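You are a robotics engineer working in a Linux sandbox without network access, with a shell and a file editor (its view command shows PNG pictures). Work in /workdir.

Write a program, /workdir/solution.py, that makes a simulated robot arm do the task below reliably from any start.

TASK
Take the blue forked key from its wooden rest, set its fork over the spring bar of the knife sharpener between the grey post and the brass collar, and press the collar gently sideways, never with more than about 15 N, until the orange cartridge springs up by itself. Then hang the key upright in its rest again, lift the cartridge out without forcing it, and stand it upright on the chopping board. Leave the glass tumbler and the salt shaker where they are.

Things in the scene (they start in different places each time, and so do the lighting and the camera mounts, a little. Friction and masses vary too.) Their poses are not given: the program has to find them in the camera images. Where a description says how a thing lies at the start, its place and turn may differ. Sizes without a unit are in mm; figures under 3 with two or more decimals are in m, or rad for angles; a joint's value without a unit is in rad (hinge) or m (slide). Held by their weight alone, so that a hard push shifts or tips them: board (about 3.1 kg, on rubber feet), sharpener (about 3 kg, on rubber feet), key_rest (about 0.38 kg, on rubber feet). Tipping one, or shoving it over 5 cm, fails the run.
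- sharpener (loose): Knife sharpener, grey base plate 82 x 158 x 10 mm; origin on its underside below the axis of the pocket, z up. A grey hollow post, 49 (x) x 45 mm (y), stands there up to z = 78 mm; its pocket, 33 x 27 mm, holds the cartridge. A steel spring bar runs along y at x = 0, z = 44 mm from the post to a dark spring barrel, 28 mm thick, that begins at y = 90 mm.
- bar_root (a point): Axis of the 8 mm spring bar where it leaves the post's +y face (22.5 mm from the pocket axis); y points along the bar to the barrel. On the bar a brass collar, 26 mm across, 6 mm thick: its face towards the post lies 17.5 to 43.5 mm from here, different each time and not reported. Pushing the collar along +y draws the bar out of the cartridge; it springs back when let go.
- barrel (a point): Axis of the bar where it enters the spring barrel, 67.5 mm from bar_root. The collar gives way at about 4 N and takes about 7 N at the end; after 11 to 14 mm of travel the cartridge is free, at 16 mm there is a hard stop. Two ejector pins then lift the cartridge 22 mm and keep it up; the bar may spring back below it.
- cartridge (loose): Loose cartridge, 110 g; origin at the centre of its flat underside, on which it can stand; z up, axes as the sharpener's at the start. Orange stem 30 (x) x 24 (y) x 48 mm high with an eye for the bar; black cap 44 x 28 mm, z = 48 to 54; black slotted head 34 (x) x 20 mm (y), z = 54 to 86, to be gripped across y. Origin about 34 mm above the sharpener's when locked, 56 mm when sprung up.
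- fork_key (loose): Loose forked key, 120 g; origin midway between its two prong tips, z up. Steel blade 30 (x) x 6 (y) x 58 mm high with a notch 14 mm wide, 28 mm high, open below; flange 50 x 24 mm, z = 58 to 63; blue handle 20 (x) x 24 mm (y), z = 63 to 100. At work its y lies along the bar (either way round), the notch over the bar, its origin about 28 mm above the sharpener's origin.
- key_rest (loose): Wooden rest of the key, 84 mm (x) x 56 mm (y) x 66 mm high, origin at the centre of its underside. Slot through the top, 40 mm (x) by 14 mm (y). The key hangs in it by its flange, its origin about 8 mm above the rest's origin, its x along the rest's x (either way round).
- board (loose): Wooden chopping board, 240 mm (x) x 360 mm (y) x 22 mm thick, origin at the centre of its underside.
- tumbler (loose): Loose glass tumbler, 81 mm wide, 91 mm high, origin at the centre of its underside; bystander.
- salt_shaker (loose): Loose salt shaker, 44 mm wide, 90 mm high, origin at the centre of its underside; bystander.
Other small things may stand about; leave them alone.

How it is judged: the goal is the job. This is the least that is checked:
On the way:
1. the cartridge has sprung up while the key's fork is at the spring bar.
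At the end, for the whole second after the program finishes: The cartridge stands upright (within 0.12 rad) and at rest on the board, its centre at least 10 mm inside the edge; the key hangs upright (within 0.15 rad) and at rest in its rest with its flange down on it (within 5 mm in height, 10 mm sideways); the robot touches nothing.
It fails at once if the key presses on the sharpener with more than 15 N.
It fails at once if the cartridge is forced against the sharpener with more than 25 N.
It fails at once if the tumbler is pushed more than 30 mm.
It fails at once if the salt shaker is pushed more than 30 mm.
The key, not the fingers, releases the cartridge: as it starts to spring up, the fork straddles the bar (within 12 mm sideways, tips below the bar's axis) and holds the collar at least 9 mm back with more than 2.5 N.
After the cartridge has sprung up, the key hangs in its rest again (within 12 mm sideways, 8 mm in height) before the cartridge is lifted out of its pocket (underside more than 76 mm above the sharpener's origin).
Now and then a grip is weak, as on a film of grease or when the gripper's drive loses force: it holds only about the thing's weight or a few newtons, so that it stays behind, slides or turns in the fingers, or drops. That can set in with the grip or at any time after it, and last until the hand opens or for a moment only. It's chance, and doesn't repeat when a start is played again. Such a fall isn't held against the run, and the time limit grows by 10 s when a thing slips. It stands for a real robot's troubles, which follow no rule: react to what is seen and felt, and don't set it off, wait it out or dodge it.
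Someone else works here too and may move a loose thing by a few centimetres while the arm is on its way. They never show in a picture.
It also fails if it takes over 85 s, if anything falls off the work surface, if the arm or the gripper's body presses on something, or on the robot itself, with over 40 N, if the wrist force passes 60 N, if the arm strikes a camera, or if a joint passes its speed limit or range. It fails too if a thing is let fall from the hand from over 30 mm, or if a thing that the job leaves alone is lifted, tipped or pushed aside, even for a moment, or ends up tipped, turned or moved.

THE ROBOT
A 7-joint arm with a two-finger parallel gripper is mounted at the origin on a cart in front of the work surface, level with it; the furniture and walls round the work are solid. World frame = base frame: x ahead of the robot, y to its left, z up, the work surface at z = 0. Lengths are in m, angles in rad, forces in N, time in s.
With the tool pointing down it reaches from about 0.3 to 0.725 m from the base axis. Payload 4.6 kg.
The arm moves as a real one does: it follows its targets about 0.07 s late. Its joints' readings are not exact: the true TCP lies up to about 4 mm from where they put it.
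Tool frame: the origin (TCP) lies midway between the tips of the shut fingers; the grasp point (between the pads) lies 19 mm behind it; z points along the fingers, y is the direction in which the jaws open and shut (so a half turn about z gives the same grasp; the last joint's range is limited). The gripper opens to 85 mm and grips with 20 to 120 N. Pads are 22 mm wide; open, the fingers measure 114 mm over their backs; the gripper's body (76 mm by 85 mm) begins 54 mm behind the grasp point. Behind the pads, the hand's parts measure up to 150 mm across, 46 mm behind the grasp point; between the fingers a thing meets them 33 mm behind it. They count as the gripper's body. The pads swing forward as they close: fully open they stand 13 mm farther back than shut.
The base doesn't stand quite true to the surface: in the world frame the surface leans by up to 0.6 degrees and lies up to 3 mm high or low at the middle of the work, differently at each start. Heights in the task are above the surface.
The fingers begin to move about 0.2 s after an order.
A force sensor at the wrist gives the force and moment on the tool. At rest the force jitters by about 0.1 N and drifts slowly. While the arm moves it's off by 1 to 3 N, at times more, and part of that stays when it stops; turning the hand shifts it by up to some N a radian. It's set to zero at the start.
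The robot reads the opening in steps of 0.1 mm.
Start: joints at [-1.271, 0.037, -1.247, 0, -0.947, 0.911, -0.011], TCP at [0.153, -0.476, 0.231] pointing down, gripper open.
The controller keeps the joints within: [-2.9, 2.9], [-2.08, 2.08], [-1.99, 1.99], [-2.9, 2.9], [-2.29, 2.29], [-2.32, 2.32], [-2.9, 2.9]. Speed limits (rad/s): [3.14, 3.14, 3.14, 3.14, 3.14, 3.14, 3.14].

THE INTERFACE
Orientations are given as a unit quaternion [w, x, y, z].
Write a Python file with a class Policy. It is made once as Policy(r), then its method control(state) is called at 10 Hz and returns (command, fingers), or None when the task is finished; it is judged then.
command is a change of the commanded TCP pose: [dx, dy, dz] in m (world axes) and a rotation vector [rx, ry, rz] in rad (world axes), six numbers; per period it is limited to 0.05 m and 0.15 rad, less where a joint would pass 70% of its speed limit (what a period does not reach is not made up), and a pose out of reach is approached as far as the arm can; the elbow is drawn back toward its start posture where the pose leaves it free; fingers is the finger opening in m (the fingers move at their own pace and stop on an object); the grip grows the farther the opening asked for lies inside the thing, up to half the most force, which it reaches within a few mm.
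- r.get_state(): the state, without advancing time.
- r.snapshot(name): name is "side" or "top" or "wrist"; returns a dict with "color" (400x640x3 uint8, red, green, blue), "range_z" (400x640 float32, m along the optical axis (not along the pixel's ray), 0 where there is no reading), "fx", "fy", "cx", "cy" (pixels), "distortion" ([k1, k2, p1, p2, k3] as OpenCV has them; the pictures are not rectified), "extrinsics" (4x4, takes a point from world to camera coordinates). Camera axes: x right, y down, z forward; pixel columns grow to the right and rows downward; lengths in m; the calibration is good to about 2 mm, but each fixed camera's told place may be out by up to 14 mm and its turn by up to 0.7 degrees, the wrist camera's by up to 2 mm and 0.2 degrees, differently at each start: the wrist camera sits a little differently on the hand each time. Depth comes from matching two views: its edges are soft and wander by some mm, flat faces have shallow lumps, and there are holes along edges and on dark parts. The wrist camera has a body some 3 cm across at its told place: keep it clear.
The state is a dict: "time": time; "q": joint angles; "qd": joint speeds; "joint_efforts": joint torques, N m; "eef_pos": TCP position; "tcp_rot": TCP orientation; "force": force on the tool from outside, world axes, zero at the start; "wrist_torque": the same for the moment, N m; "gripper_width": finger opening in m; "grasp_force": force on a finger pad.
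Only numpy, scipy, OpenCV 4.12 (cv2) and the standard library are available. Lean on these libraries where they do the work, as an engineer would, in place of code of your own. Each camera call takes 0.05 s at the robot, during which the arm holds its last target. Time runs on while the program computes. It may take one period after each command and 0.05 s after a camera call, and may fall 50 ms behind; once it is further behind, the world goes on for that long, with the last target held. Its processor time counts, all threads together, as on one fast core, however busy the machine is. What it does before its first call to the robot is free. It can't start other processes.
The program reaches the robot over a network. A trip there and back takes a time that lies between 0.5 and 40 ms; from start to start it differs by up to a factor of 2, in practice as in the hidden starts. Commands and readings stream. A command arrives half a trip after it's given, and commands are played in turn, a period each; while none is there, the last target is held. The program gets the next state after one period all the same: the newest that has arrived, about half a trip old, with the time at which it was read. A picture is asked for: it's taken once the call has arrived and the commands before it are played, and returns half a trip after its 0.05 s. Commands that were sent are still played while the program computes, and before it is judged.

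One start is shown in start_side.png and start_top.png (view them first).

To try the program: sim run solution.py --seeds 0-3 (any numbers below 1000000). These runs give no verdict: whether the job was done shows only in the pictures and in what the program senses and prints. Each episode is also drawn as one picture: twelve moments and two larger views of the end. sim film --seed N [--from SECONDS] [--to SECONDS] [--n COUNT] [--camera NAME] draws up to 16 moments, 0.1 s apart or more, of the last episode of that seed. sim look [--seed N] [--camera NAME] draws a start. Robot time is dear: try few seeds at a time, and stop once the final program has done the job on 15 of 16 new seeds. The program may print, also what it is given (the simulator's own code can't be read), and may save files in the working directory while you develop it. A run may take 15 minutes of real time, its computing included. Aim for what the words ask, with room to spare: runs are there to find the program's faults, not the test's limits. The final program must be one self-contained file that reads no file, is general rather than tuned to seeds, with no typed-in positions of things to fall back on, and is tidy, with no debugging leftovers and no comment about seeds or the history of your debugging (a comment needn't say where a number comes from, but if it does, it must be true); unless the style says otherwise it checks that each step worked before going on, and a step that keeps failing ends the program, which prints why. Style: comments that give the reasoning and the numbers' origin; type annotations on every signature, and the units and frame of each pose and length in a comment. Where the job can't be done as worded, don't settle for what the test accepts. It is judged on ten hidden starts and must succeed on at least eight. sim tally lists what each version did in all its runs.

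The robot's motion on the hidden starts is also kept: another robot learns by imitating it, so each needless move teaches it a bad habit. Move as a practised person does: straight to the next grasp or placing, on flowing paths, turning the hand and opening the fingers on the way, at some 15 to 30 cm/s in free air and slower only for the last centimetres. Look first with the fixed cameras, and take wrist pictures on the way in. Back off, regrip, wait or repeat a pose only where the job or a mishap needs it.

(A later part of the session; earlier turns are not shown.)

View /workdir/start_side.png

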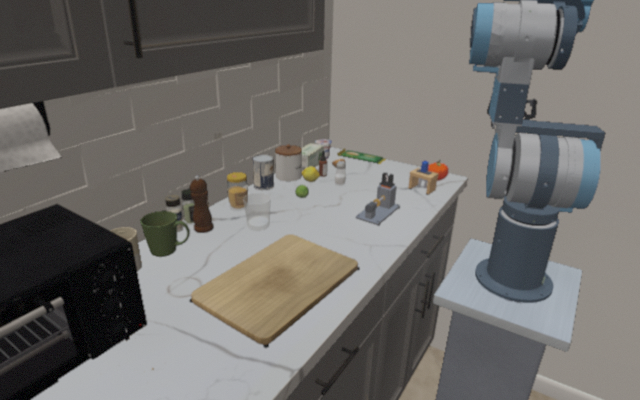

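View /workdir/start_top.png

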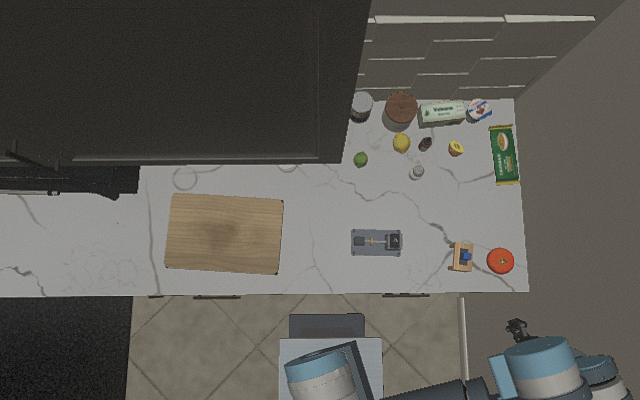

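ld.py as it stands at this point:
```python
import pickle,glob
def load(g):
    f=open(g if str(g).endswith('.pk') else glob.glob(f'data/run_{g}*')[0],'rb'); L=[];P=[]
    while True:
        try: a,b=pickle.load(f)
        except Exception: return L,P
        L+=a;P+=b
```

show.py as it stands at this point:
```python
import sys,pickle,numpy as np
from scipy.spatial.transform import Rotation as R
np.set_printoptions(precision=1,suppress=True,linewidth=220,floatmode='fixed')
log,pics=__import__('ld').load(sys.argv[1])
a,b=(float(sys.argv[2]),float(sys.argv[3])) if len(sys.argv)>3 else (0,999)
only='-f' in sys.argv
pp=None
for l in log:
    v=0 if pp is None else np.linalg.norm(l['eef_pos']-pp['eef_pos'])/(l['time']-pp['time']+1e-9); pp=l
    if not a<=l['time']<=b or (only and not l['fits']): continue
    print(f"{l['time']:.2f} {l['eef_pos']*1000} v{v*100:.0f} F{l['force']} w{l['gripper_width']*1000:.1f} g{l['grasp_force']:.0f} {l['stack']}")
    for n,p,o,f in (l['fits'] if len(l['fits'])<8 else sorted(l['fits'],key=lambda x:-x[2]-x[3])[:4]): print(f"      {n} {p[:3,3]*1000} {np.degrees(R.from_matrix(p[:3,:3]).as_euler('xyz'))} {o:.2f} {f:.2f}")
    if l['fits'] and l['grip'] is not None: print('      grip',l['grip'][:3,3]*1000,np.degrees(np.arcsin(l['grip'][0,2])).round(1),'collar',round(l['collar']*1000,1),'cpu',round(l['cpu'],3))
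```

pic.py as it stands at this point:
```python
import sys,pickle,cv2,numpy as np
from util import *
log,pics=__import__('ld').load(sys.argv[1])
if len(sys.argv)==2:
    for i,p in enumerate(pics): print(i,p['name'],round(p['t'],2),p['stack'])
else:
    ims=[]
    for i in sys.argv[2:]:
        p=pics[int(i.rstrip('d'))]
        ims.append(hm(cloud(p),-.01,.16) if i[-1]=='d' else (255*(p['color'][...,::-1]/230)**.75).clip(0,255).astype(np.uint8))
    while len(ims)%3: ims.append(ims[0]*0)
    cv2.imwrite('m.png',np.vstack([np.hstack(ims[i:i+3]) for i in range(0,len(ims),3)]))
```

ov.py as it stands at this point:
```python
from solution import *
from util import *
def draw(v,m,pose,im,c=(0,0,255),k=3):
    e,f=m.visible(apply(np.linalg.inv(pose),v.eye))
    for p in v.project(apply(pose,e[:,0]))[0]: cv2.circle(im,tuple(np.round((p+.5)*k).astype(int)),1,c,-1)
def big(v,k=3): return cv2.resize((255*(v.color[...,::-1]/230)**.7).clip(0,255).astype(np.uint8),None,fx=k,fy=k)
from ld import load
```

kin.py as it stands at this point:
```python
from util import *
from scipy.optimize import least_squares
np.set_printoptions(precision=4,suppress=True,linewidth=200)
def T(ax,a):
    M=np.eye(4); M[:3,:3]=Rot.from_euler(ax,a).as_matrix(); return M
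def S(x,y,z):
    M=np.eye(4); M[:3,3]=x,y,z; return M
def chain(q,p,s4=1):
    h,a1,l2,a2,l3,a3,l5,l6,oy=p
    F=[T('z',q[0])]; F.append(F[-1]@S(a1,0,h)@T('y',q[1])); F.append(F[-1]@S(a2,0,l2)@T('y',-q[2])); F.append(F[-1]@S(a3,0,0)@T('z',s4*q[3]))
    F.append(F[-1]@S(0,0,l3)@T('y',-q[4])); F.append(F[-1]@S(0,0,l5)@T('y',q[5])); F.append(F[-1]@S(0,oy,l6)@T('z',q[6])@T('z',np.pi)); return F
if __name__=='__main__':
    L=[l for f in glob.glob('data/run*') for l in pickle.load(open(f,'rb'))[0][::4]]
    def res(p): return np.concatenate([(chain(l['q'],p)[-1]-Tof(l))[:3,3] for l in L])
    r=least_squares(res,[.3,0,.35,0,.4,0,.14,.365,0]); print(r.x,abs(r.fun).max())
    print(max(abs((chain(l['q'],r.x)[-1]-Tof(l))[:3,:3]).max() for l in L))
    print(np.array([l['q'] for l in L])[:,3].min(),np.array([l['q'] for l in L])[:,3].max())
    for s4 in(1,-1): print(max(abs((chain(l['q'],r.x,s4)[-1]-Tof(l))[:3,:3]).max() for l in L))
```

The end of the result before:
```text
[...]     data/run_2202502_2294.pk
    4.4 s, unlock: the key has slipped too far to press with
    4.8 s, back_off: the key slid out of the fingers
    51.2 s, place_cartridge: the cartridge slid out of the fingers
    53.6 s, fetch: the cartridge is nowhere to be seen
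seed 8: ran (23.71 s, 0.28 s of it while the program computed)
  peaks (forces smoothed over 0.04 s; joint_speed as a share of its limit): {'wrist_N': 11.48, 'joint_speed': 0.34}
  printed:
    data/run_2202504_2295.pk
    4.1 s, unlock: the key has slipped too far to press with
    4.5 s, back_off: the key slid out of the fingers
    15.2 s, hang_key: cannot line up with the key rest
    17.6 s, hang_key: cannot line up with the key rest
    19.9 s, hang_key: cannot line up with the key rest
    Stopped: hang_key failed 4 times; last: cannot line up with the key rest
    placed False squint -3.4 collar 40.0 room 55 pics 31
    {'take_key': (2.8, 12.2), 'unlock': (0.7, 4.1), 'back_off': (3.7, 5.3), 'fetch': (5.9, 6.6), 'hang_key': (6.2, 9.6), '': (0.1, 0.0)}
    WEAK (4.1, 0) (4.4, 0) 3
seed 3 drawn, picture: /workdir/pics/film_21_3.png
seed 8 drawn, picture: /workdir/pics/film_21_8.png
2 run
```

```bash
cd /workdir; cat > seq.py <<'E'
import sys,numpy as np
from ld import load
np.set_printoptions(precision=0,suppress=True,linewidth=200)
L,P=load(sys.argv[1]); last=None
for l in L:
    k='/'.join(x for x in l['stack'].split('/')[:3] if x not in('finish',))
    if k!=last: print(f"{l['time']:.1f} {k} {l['eef_pos']*1000} q{np.degrees(l['q'])} err {np.linalg.norm(l['cmd'][:3,3]-l['eef_pos'])*1000:.0f}")
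    last=k
E
mv seq.py sq.py; python3 sq.py 2202502; python3 show.py 2202504 7 15.5 -f | cut -c1-130; python3 pic.py 2202504;  python3 pic.py 2202502 | tail -8; python3 pic.py 2202504 6 7 8 9 10 11 12 13 14
```

View /workdir/m.png

View /workdir/pics/film_21_3.png

```text
0.1 take_key/take/travel [ 153. -476.  231.] q[-73.   2. -71.   0. -54.  52.  -1.] err 2
1.9 take_key/take/line_up [ 494. -437.  164.] q[-42.  32. -48.  -0. -38.  62.  46.] err 38
2.2 take_key/take [ 536. -423.  128.] q[-39.  37. -46.  -0. -35.  61.  50.] err 17
2.7 take_key/take/close_on [ 544. -419.   90.] q[-38.  39. -49.  -0. -34.  58.  50.] err 17
3.2 take_key/lift_out [ 544. -420.   70.] q[-38.  39. -50.  -0. -34.  56.  50.] err 4
3.6 unlock/travel [ 544. -420.  108.] q[-38.  38. -47.  -0. -35.  60.  50.] err 40
4.4 back_off [ 518. -318.  210.] q[-32.  22. -54.  -0. -44.  60.  55.] err 23
4.8 back_off/open_fingers [ 513. -296.  230.] q[-30.  19. -55.  -0. -46.  60.  56.] err 12
5.1 back_off [ 513. -296.  243.] q[-30.  19. -53.  -0. -46.  62.  56.] err 1
5.5 fetch/search [ 513. -296.  243.] q[-30.  19. -53.  -0. -46.  62.  56.] err 6
5.8 fetch/pick_up/travel [ 515. -297.  225.] q[-30.  19. -55.  -0. -45.  60.  56.] err 5
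7.4 fetch/pick_up/line_up [ 513. -279.  221.] q[-31.  22. -53.   2. -45.  63.  41.] err 14
8.9 fetch/pick_up [ 506. -249.   64.] q[-30.  27. -65.   4. -43.  53.  16.] err 14
10.4 fetch/pick_up/close_on [ 505. -247.    6.] q[-30.  29. -69.   4. -42.  48.  15.] err 1
10.9 fetch/pick_up/lift_out [ 506. -247.    6.] q[-30.  30. -69.   4. -42.  48.  15.] err 2
11.3 fetch/pick_up [ 505. -247.   25.] q[-30.  28. -68.   4. -43.  49.  16.] err 16
12.4 fetch/put/travel [ 505. -247.  186.] q[-30.  24. -54.   4. -46.  64.  17.] err 24
15.3 fetch/put/line_up [414. 326. 220.] q[ 43.  14. -62.  -7. -51.  60. -52.] err 34
16.5 fetch/put [393. 413.  64.] q[ 51.  26. -67.  -6. -43.  51. -54.] err 16
17.6 fetch/put/open_fingers [395. 413.  29.] q[ 51.  28. -69.  -7. -42.  48. -54.] err 1
17.9 fetch/search [396. 413.  28.] q[ 51.  28. -69.  -7. -42.  48. -54.] err 2
19.6 fetch/pick_up/travel [373. 482. 221.] q[ 52.  23. -52.  -0. -44.  62. -54.] err 4
20.3 fetch/pick_up/line_up [381. 461. 220.] q[ 40.  11. -67.  13. -47.  50. -64.] err 15
21.6 fetch/pick_up [396. 414.  95.] q[ 14.   8. -95.  40. -48.  34. -99.] err 18
23.2 fetch/pick_up/close_on [394. 414.  31.] q[  13.   13.  -98.   42.  -45.   31. -105.] err 1
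23.7 fetch/pick_up/lift_out [394. 414.  31.] q[  13.   13.  -98.   42.  -45.   31. -105.] err 2
24.1 fetch/pick_up [394. 415.  50.] q[  13.   12.  -97.   41.  -46.   31. -104.] err 16
25.1 hang_key/put/travel [394. 414. 186.] q[ 13.   3. -89.  40. -52.  39. -93.] err 24
29.0 hang_key/put/line_up [ 535. -372.  210.] q[ -6.  11. -83. -44. -46.  37. -94.] err 29
29.4 hang_key/put [ 542. -410.  163.] q[ -7.  15. -87. -50. -43.  33. -87.] err 17
31.1 hang_key/put/open_fingers [ 541. -418.   80.] q[ -8.  21. -91. -53. -40.  28. -79.] err 1
31.4 hang_key/rise [ 542. -418.   80.] q[ -8.  21. -91. -53. -40.  28. -79.] err 6
31.9 take_key/take/travel [ 541. -418.  151.] q[ -8.  16. -88. -51. -43.  31. -85.] err 18
35.1 take_key/take/line_up [ 537. -420.  139.] q[-34.  30. -53.  -6. -40.  52.  25.] err 7
35.9 take_key/take [ 540. -420.  118.] q[-38.  37. -47.  -0. -37.  58.  47.] err 5
36.4 take_key/take/close_on [ 541. -420.   91.] q[-38.  39. -48.  -0. -36.  57.  48.] err 17
36.9 take_key/lift_out [ 541. -421.   70.] q[-38.  39. -50.  -0. -36.  55.  48.] err 4
37.3 unlock/travel [ 541. -421.  108.] q[-38.  38. -47.  -0. -36.  59.  48.] err 39
38.9 unlock/line_up [ 486. -165.  203.] q[-19.   4. -73.  -0. -54.  49.  66.] err 11
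39.2 unlock [ 484. -157.  179.] q[-18.   4. -76.  -0. -54.  47.  66.] err 29
40.1 unlock/press_collar [ 485. -156.  100.] q[-18.   5. -84.  -0. -51.  39.  67.] err 9
41.5 unlock [ 483. -138.   90.] q[-16.   4. -87.  -0. -51.  38.  69.] err 1
42.0 unlock/lift_out [ 484. -149.   90.] q[-17.   5. -86.  -0. -51.  38.  67.] err 6
42.7 hang_key/put/travel [ 485. -154.  195.] q[-18.   3. -75.  -0. -53.  49.  67.] err 25
44.0 hang_key/put/line_up [ 532. -382.  207.] q[-36.  31. -44.  -0. -39.  66.  51.] err 39
44.3 hang_key/put [ 542. -418.  162.] q[-38.  37. -43.  -0. -35.  65.  50.] err 22
45.9 hang_key/put/open_fingers [ 542. -421.   70.] q[-38.  39. -51.  -0. -34.  56.  50.] err 1
46.2 hang_key/rise [ 542. -421.   70.] q[-38.  39. -51.  -0. -35.  56.  50.] err 6
46.5 take_cartridge/take/travel [ 541. -420.   97.] q[-38.  38. -49.  -0. -35.  58.  50.] err 40
48.1 take_cartridge/take/line_up [ 500. -236.  161.] q[-26.  11. -71.  -0. -49.  49. -13.] err 24
48.4 take_cartridge/take [ 490. -202.  155.] q[-23.   7. -76.  -0. -51.  46. -24.] err 15
48.8 take_cartridge/take/close_on [ 486. -189.  133.] q[-22.   6. -79.  -0. -51.  44. -27.] err 20
49.3 take_cartridge/lift_out [ 487. -189.  110.] q[-22.   7. -81.   0. -50.  42. -27.] err 1
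49.8 place_cartridge/put/travel [ 487. -189.  129.] q[-22.   7. -80.   0. -50.  43. -27.] err 12
51.2 back_off/open_fingers [439.  12. 162.] q[  1. -11. -91.   0. -59.  39.  -4.] err 22
51.5 back_off [433.  34. 164.] q[  4. -14. -93.   0. -60.  38.  -1.] err 1
51.9 fetch/search [434.  34. 164.] q[  4. -14. -93.   0. -60.  38.  -1.] err 5
8.09 [ 519.9 -171.3   74.8] v12 F[ 2.2 -0.2 -2.3] w46.0 g0 fetch/pick_up/finish
      KEY [ 472.4 -109.4   10.2] [90.2 -1.4 40.3] 0.91 0.97
10.57 [ 519.8 -171.1   31.4] v9 F[ 1.5 -0.5 -3.1] w18.2 g58 fetch/pick_up/finish
      KEY [ 472.1 -109.5   30.6] [89.7 -1.3 40.4] 0.73 0.93
      KEY [ 472.1 -109.5   30.6] [89.7 -1.3 40.4] 0.73 0.93
      KEY [ 472.0 -109.4   30.6] [89.7 -1.3 40.4] 0.75 0.89
      KEY [ 472.1 -109.5   30.6] [89.7 -1.3 40.4] 0.69 0.93
      grip [-65.7  -3.4  41.9] 59.5 collar 40.0 cpu 0.064
13.75 [ 450.5 -330.2  215.8] v11 F[-0.6  3.7  1.6] w18.2 g59 hang_key/put/travel
      KEY [ 438.0 -308.2  141.2] [19.8 12.5 -3.1] 0.80 0.96
      REST [ 429.4 -385.0   -0.4] [  0.0   0.0 -10.1] 1.00 0.93
      grip [-65.8  -3.5  41.9] 59.6 collar 40.0 cpu 0.024
14.53 [ 428.6 -377.0  163.6] v8 F[-0.7  5.2  0.9] w18.2 g59 hang_key/put/line_up
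      KEY [ 429.9 -379.0   83.7] [ 1.3  1.1 -9.9] 0.79 0.96
      REST [ 430.0 -385.4   -0.1] [  0.0   0.0 -11.7] 0.52 0.52
      REST [ 427.2 -389.3    0.1] [ 0.0  0.0 -1.1] 0.26 0.57
      REST [ 426.7 -389.0   -0.1] [ 0.0  0.0 -1.1] 0.36 0.57
      grip [-66.1  -3.4  42.2] 59.4 collar 40.0 cpu 0.06
14.71 [ 427.4 -379.9  158.1] v4 F[-0.7  5.0  0.8] w18.2 g59 hang_key/put/line_up
      KEY [ 429.7 -382.4   79.1] [  0.6   0.4 -10.1] 0.79 0.97
      REST [ 430.1 -385.3   -0.0] [  0.0   0.0 -11.7] 0.39 0.50
      REST [ 425.9 -377.2    0.3] [0.0 0.0 1.1] 0.16 0.67
      REST [ 427.5 -379.7    0.1] [ 0.0  0.0 -3.5] 0.36 0.61
      grip [-65.8  -3.4  41.9] 59.5 collar 40.0 cpu 0.07
14.89 [ 426.8 -381.5  154.9] v2 F[-1.3  4.7 -0.0] w18.2 g59 hang_key/put/line_up
      KEY [ 429.6 -384.8   76.4] [  0.1   0.1 -10.1] 0.79 0.96
      REST [ 430.0 -384.8   -0.1] [  0.0   0.0 -11.1] 0.33 0.52
      REST [ 429.5 -393.7    0.0] [ 0.0  0.0 13.6] 0.00 0.48
      REST [ 429.7 -393.7   -0.1] [ 0.0  0.0 16.5] 0.07 0.51
      grip [-65.9  -3.5  42.0] 59.5 collar 40.0 cpu 0.075
15.07 [ 426.6 -381.9  153.5] v1 F[-0.9  5.0  0.3] w18.2 g59 hang_key/put/line_up
      KEY [ 429.5 -385.1   75.5] [ -0.0  -0.0 -10.1] 0.80 0.92
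      REST [ 429.8 -384.8   -0.4] [  0.0   0.0 -10.8] 0.33 0.52
      REST [ 425.6 -377.7   -0.0] [0.0 0.0 1.2] 0.13 0.63
      REST [ 427.1 -379.4    0.0] [ 0.0  0.0 -2.8] 0.29 0.55
      grip [-65.9  -3.3  41.8] 59.5 collar 40.0 cpu 0.06
0 top 0.0 
1 wrist 0.0 
2 wrist 1.42 
3 wrist 1.8 
4 wrist 1.98 
5 wrist 3.36 
6 wrist 4.14 
7 wrist 5.52 
8 wrist 6.61 
9 wrist 8.09 
10 wrist 10.57 
11 wrist 13.75 
12 wrist 14.53 
13 wrist 14.71 
14 wrist 14.89 
15 wrist 15.07 
16 wrist 16.15 
17 wrist 16.83 
18 wrist 17.02 
19 wrist 17.19 
20 wrist 17.38 
21 wrist 18.45 
22 wrist 19.13 
23 wrist 19.32 
24 wrist 19.49 
25 wrist 19.68 
26 wrist 20.76 
27 wrist 21.43 
28 wrist 21.62 
29 wrist 21.8 
30 wrist 21.98 
31 top 22.16 
32 side 22.16 
33 wrist 22.16 
29 wrist 44.33 
30 wrist 46.5 
31 wrist 47.98 
32 wrist 48.44 
33 wrist 49.81 
34 wrist 50.88 
35 wrist 52.44 
36 wrist 52.81
```

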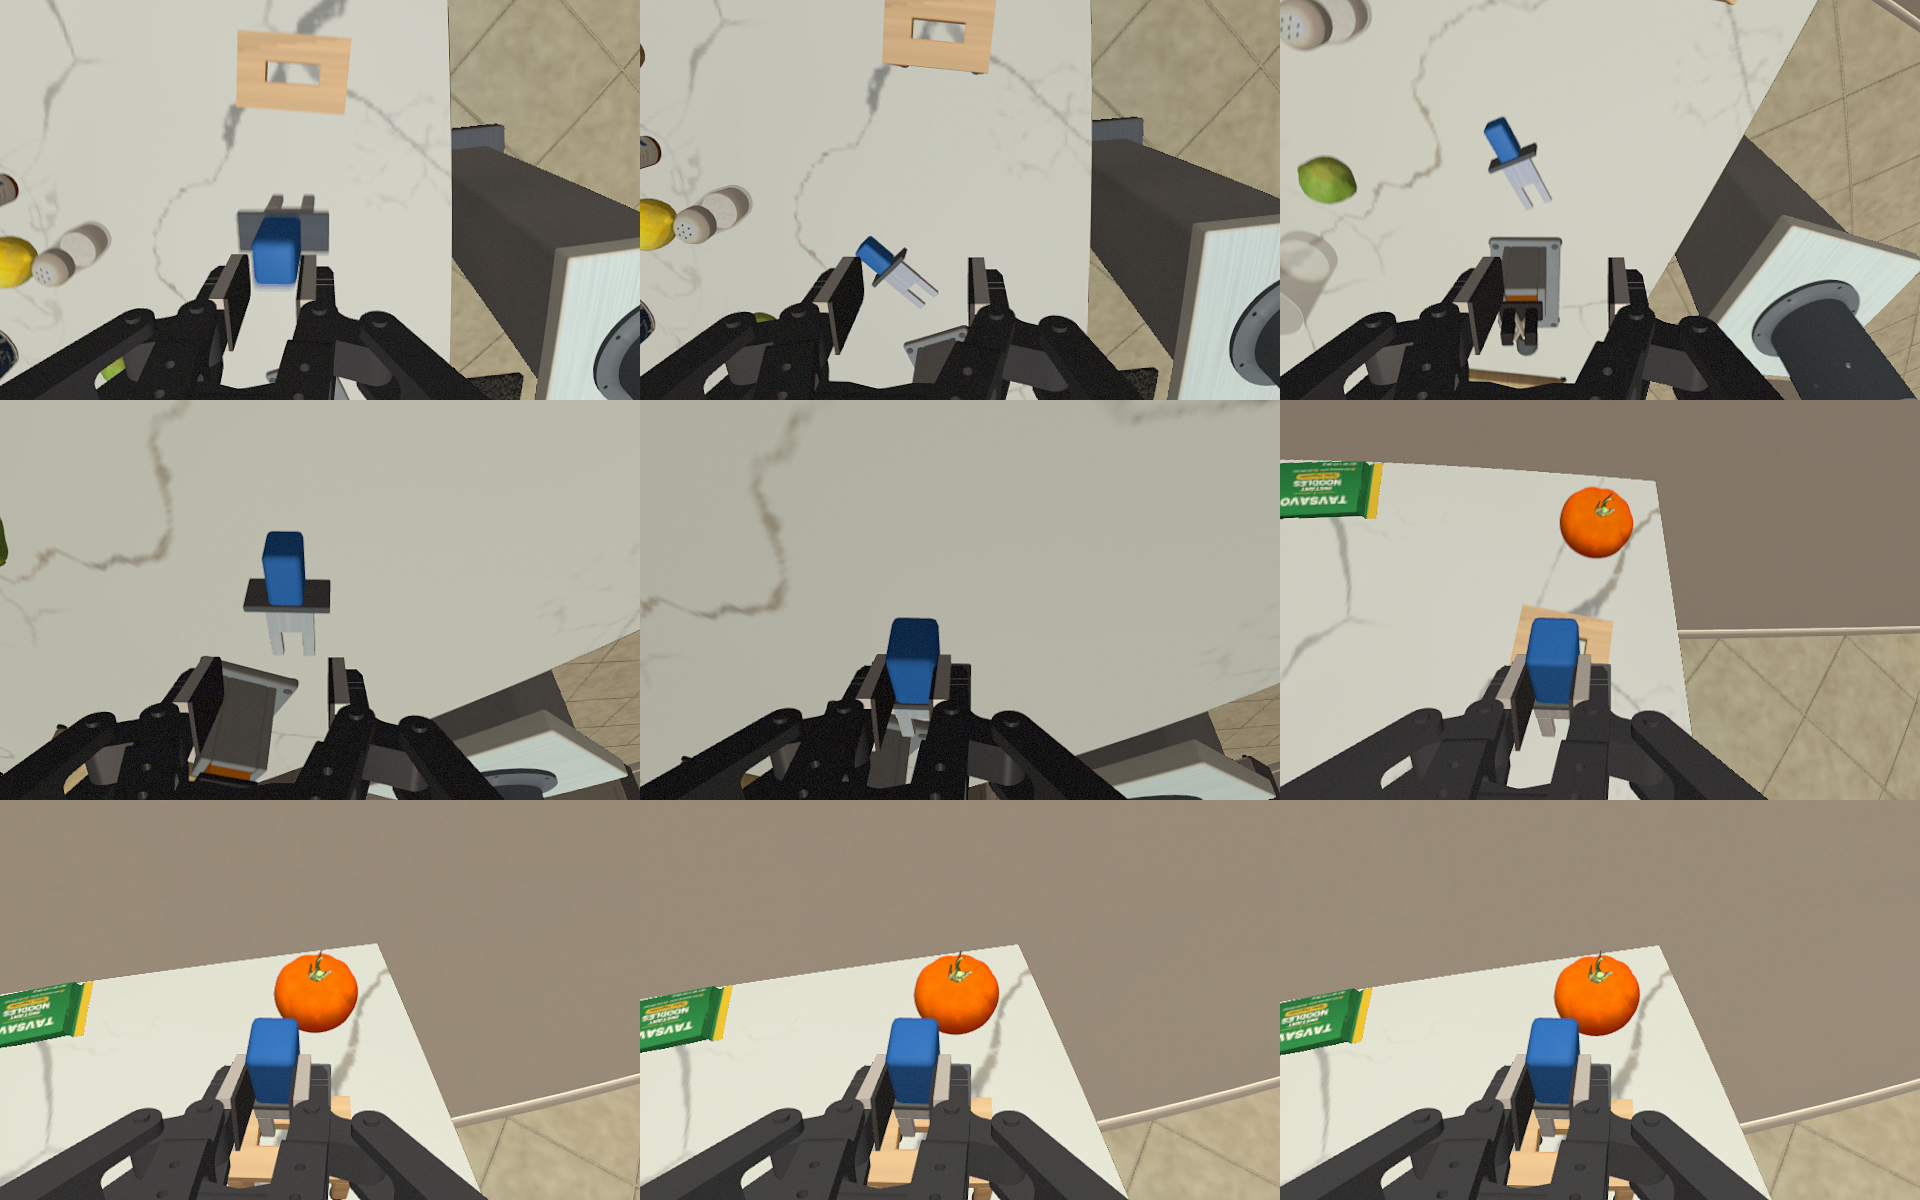

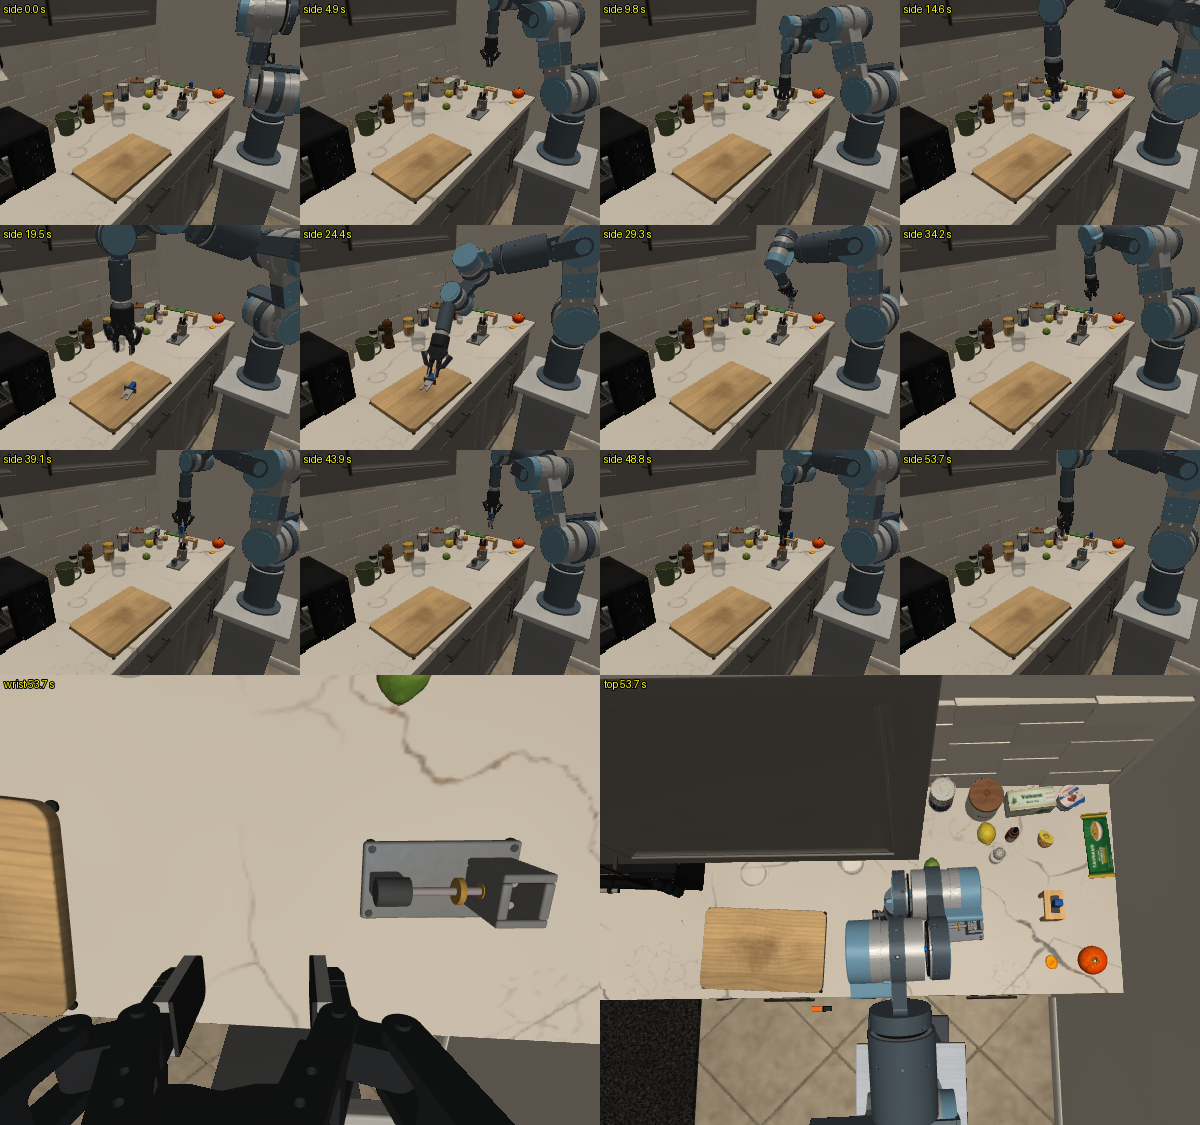

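```bash
cd /workdir; cat > t6.py <<'E'
from ov import *
import kin,kin2
np.set_printoptions(precision=0,suppress=True,linewidth=200)
for g in (2202502,2202504):
  L,P=load(g)
  for l in L[::12]:
    F=kin.chain(l['q'],kin2.P); c=coords_of(Tof(l)); s,r=wrist_spheres(c[None]); s=s[0]
    n6=-F[5][:3,1]; t=np.array([F[5][:3,3]+a*n6 for a in(.015,.06,.1)]+[F[4][:3,3]+a*n6 for a in(-.05,.02)])
    qs,e=kin2.track(l['q'],F[-1],30)
    if np.linalg.norm(c[3:5])>.2 or int(l['time'])%8==0: print(round(l['time'],1),round(np.degrees(np.linalg.norm(c[3:5]))),'err',(s[2]-t[2])*1e3,(s[3]-t[3])*1e3,'null',np.degrees(qs-l['q']))
E
python3 t6.py;  python3 show.py 2202502 50.7 51.4 | cut -c1-120
```

```text
0.1 0 err [6. 1. 1.] [ 10. -17.  22.] null [ 0. -0. -0. -0.  0.  0.  0.]
8.8 10 err [4. 4. 0.] [-4. 13. -9.] null [-0.  0.  0.  0. -1. -0.  0.]
16.2 10 err [-5.  3.  2.] [ 2. -5. -1.] null [-0. -0. -1.  0.  1.  1.  0.]
21.2 40 err [14. 11. -4.] [-30.  56.  13.] null [-1.  2.  2. -0. -5. -4.  0.]
22.5 40 err [31. 14. -6.] [-56.  49.  -0.] null [-1.  2.  2. -0. -5. -4. -0.]
23.7 40 err [32. 14. -6.] [-57.  49.  -1.] null [-1.  2.  2. -0. -5. -4. -0.]
25.0 40 err [14. 11. -4.] [-31.  58.  13.] null [-1.  2.  2. -0. -5. -4.  0.]
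26.2 30 err [ 3.  7. -3.] [-5. 52. 19.] null [-0.  1.  2.  0. -4. -3.  0.]
28.6 37 err [-6.  8.  5.] [  2. -47.  29.] null [-1. -2. -2.  0.  5.  4.  0.]
29.9 49 err [-27.   9.   5.] [ -4. -51.  22.] null [-1. -1. -2. -0.  6.  5.  0.]
31.1 49 err [-35.   7.   6.] [ -5. -49.  15.] null [-1. -1. -2. -0.  6.  5.  0.]
32.4 49 err [-20.   9.   5.] [ -4. -51.  26.] null [-1. -2. -2. -0.  6.  5.  0.]
33.6 34 err [-6.  9.  3.] [ -6. -36.  20.] null [-0. -1. -2. -0.  5.  4.  0.]
34.8 13 err [3. 5. 2.] [ -0. -10.  11.] null [-0. -1. -1.  0.  2.  2.  0.]
48.9 0 err [3. 5. 1.] [2. 4. 2.] null [-0. -0. -0.  0.  0.  0. -0.]
0.1 0 err [6. 1. 1.] [ 10. -17.  22.] null [ 0. -0. -0. -0.  0.  0.  0.]
7.0 25 err [1. 5. 0.] [18. 13. 15.] null [ 0. -1. -2. -0.  3.  2. -0.]
8.3 30 err [ 7.  3. -3.] [ -2.  25. -14.] null [-0.  0.  0.  0. -1. -0.  0.]
9.5 30 err [ 8.  3. -4.] [ -8.  27. -20.] null [-0.  0.  0.  0. -1. -0.  0.]
10.8 30 err [ 7.  3. -3.] [ -5.  26. -18.] null [-0.  0.  0.  0. -0. -0.  0.]
11.9 29 err [1. 6. 0.] [20. 15. 18.] null [ 0. -1. -2. -0.  3.  2. -0.]
13.2 20 err [3. 5. 3.] [  1. -23.  21.] null [ 0.  0.  0. -0. -1. -0. -0.]
14.4 56 err [-31.  12.  11.] [ -4. -67.  25.] null [-1. -2. -2. -0.  6.  5. -0.]
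15.9 59 err [-27.  12.  10.] [ -3. -73.  36.] null [-1. -2. -3. -0.  7.  6. -0.]
17.6 60 err [-38.  12.  14.] [ -4. -70.  24.] null [-1. -2. -3. -0.  7.  6. -0.]
18.8 60 err [-27.  13.  10.] [ -4. -73.  35.] null [-1. -2. -3. -0.  7.  6. -0.]
20.4 59 err [-31.  13.  12.] [ -4. -72.  31.] null [-1. -2. -3. -0.  7.  6. -0.]
21.8 60 err [-37.  13.  14.] [ -5. -71.  24.] null [-1. -2. -3. -0.  7.  6. -0.]
50.77 [463.1 -88.9 151.6] v22 F[-1.8 -1.1 -1.7] w18.7 g61 place_cartridge/put/travel
50.88 [457.6 -65.5 151.7] v24 F[-2.2 -0.7 -0.2] w23.0 g0 place_cartridge/put/travel
      CARTRIDGE [407.0 -64.4  99.3] [ 0.0 48.6  4.8] 0.56 0.56
      CARTRIDGE [460.1 -59.6  70.4] [ 0.0 -5.3  4.8] 0.64 0.42
      CARTRIDGE [459.6 -59.4  93.9] [ 0.0 -1.8  4.8] 0.75 0.26
      CARTRIDGE [465.4 -58.9  63.0] [ 0.0 -8.0  4.8] 0.60 0.38
      grip [-49.6  -1.2  52.4] 48.5 collar 40.4 cpu 0.171
51.04 [451.7 -39.5 152.4] v16 F[-0.9 -2.7 -0.6] w23.0 g0 place_cartridge/put/travel
51.14 [445.6 -15.3 156.1] v25 F[-2.7  0.5  0.6] w23.0 g0 place_cartridge/put/travel
51.24 [439.0  12.1 161.8] v29 F[-2.6 -0.2 -0.2] w12.8 g0 back_off/open_fingers
51.34 [433.5  32.9 164.8] v22 F[-3.1  1.9  0.4] w12.0 g0 back_off/open_fingers
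```

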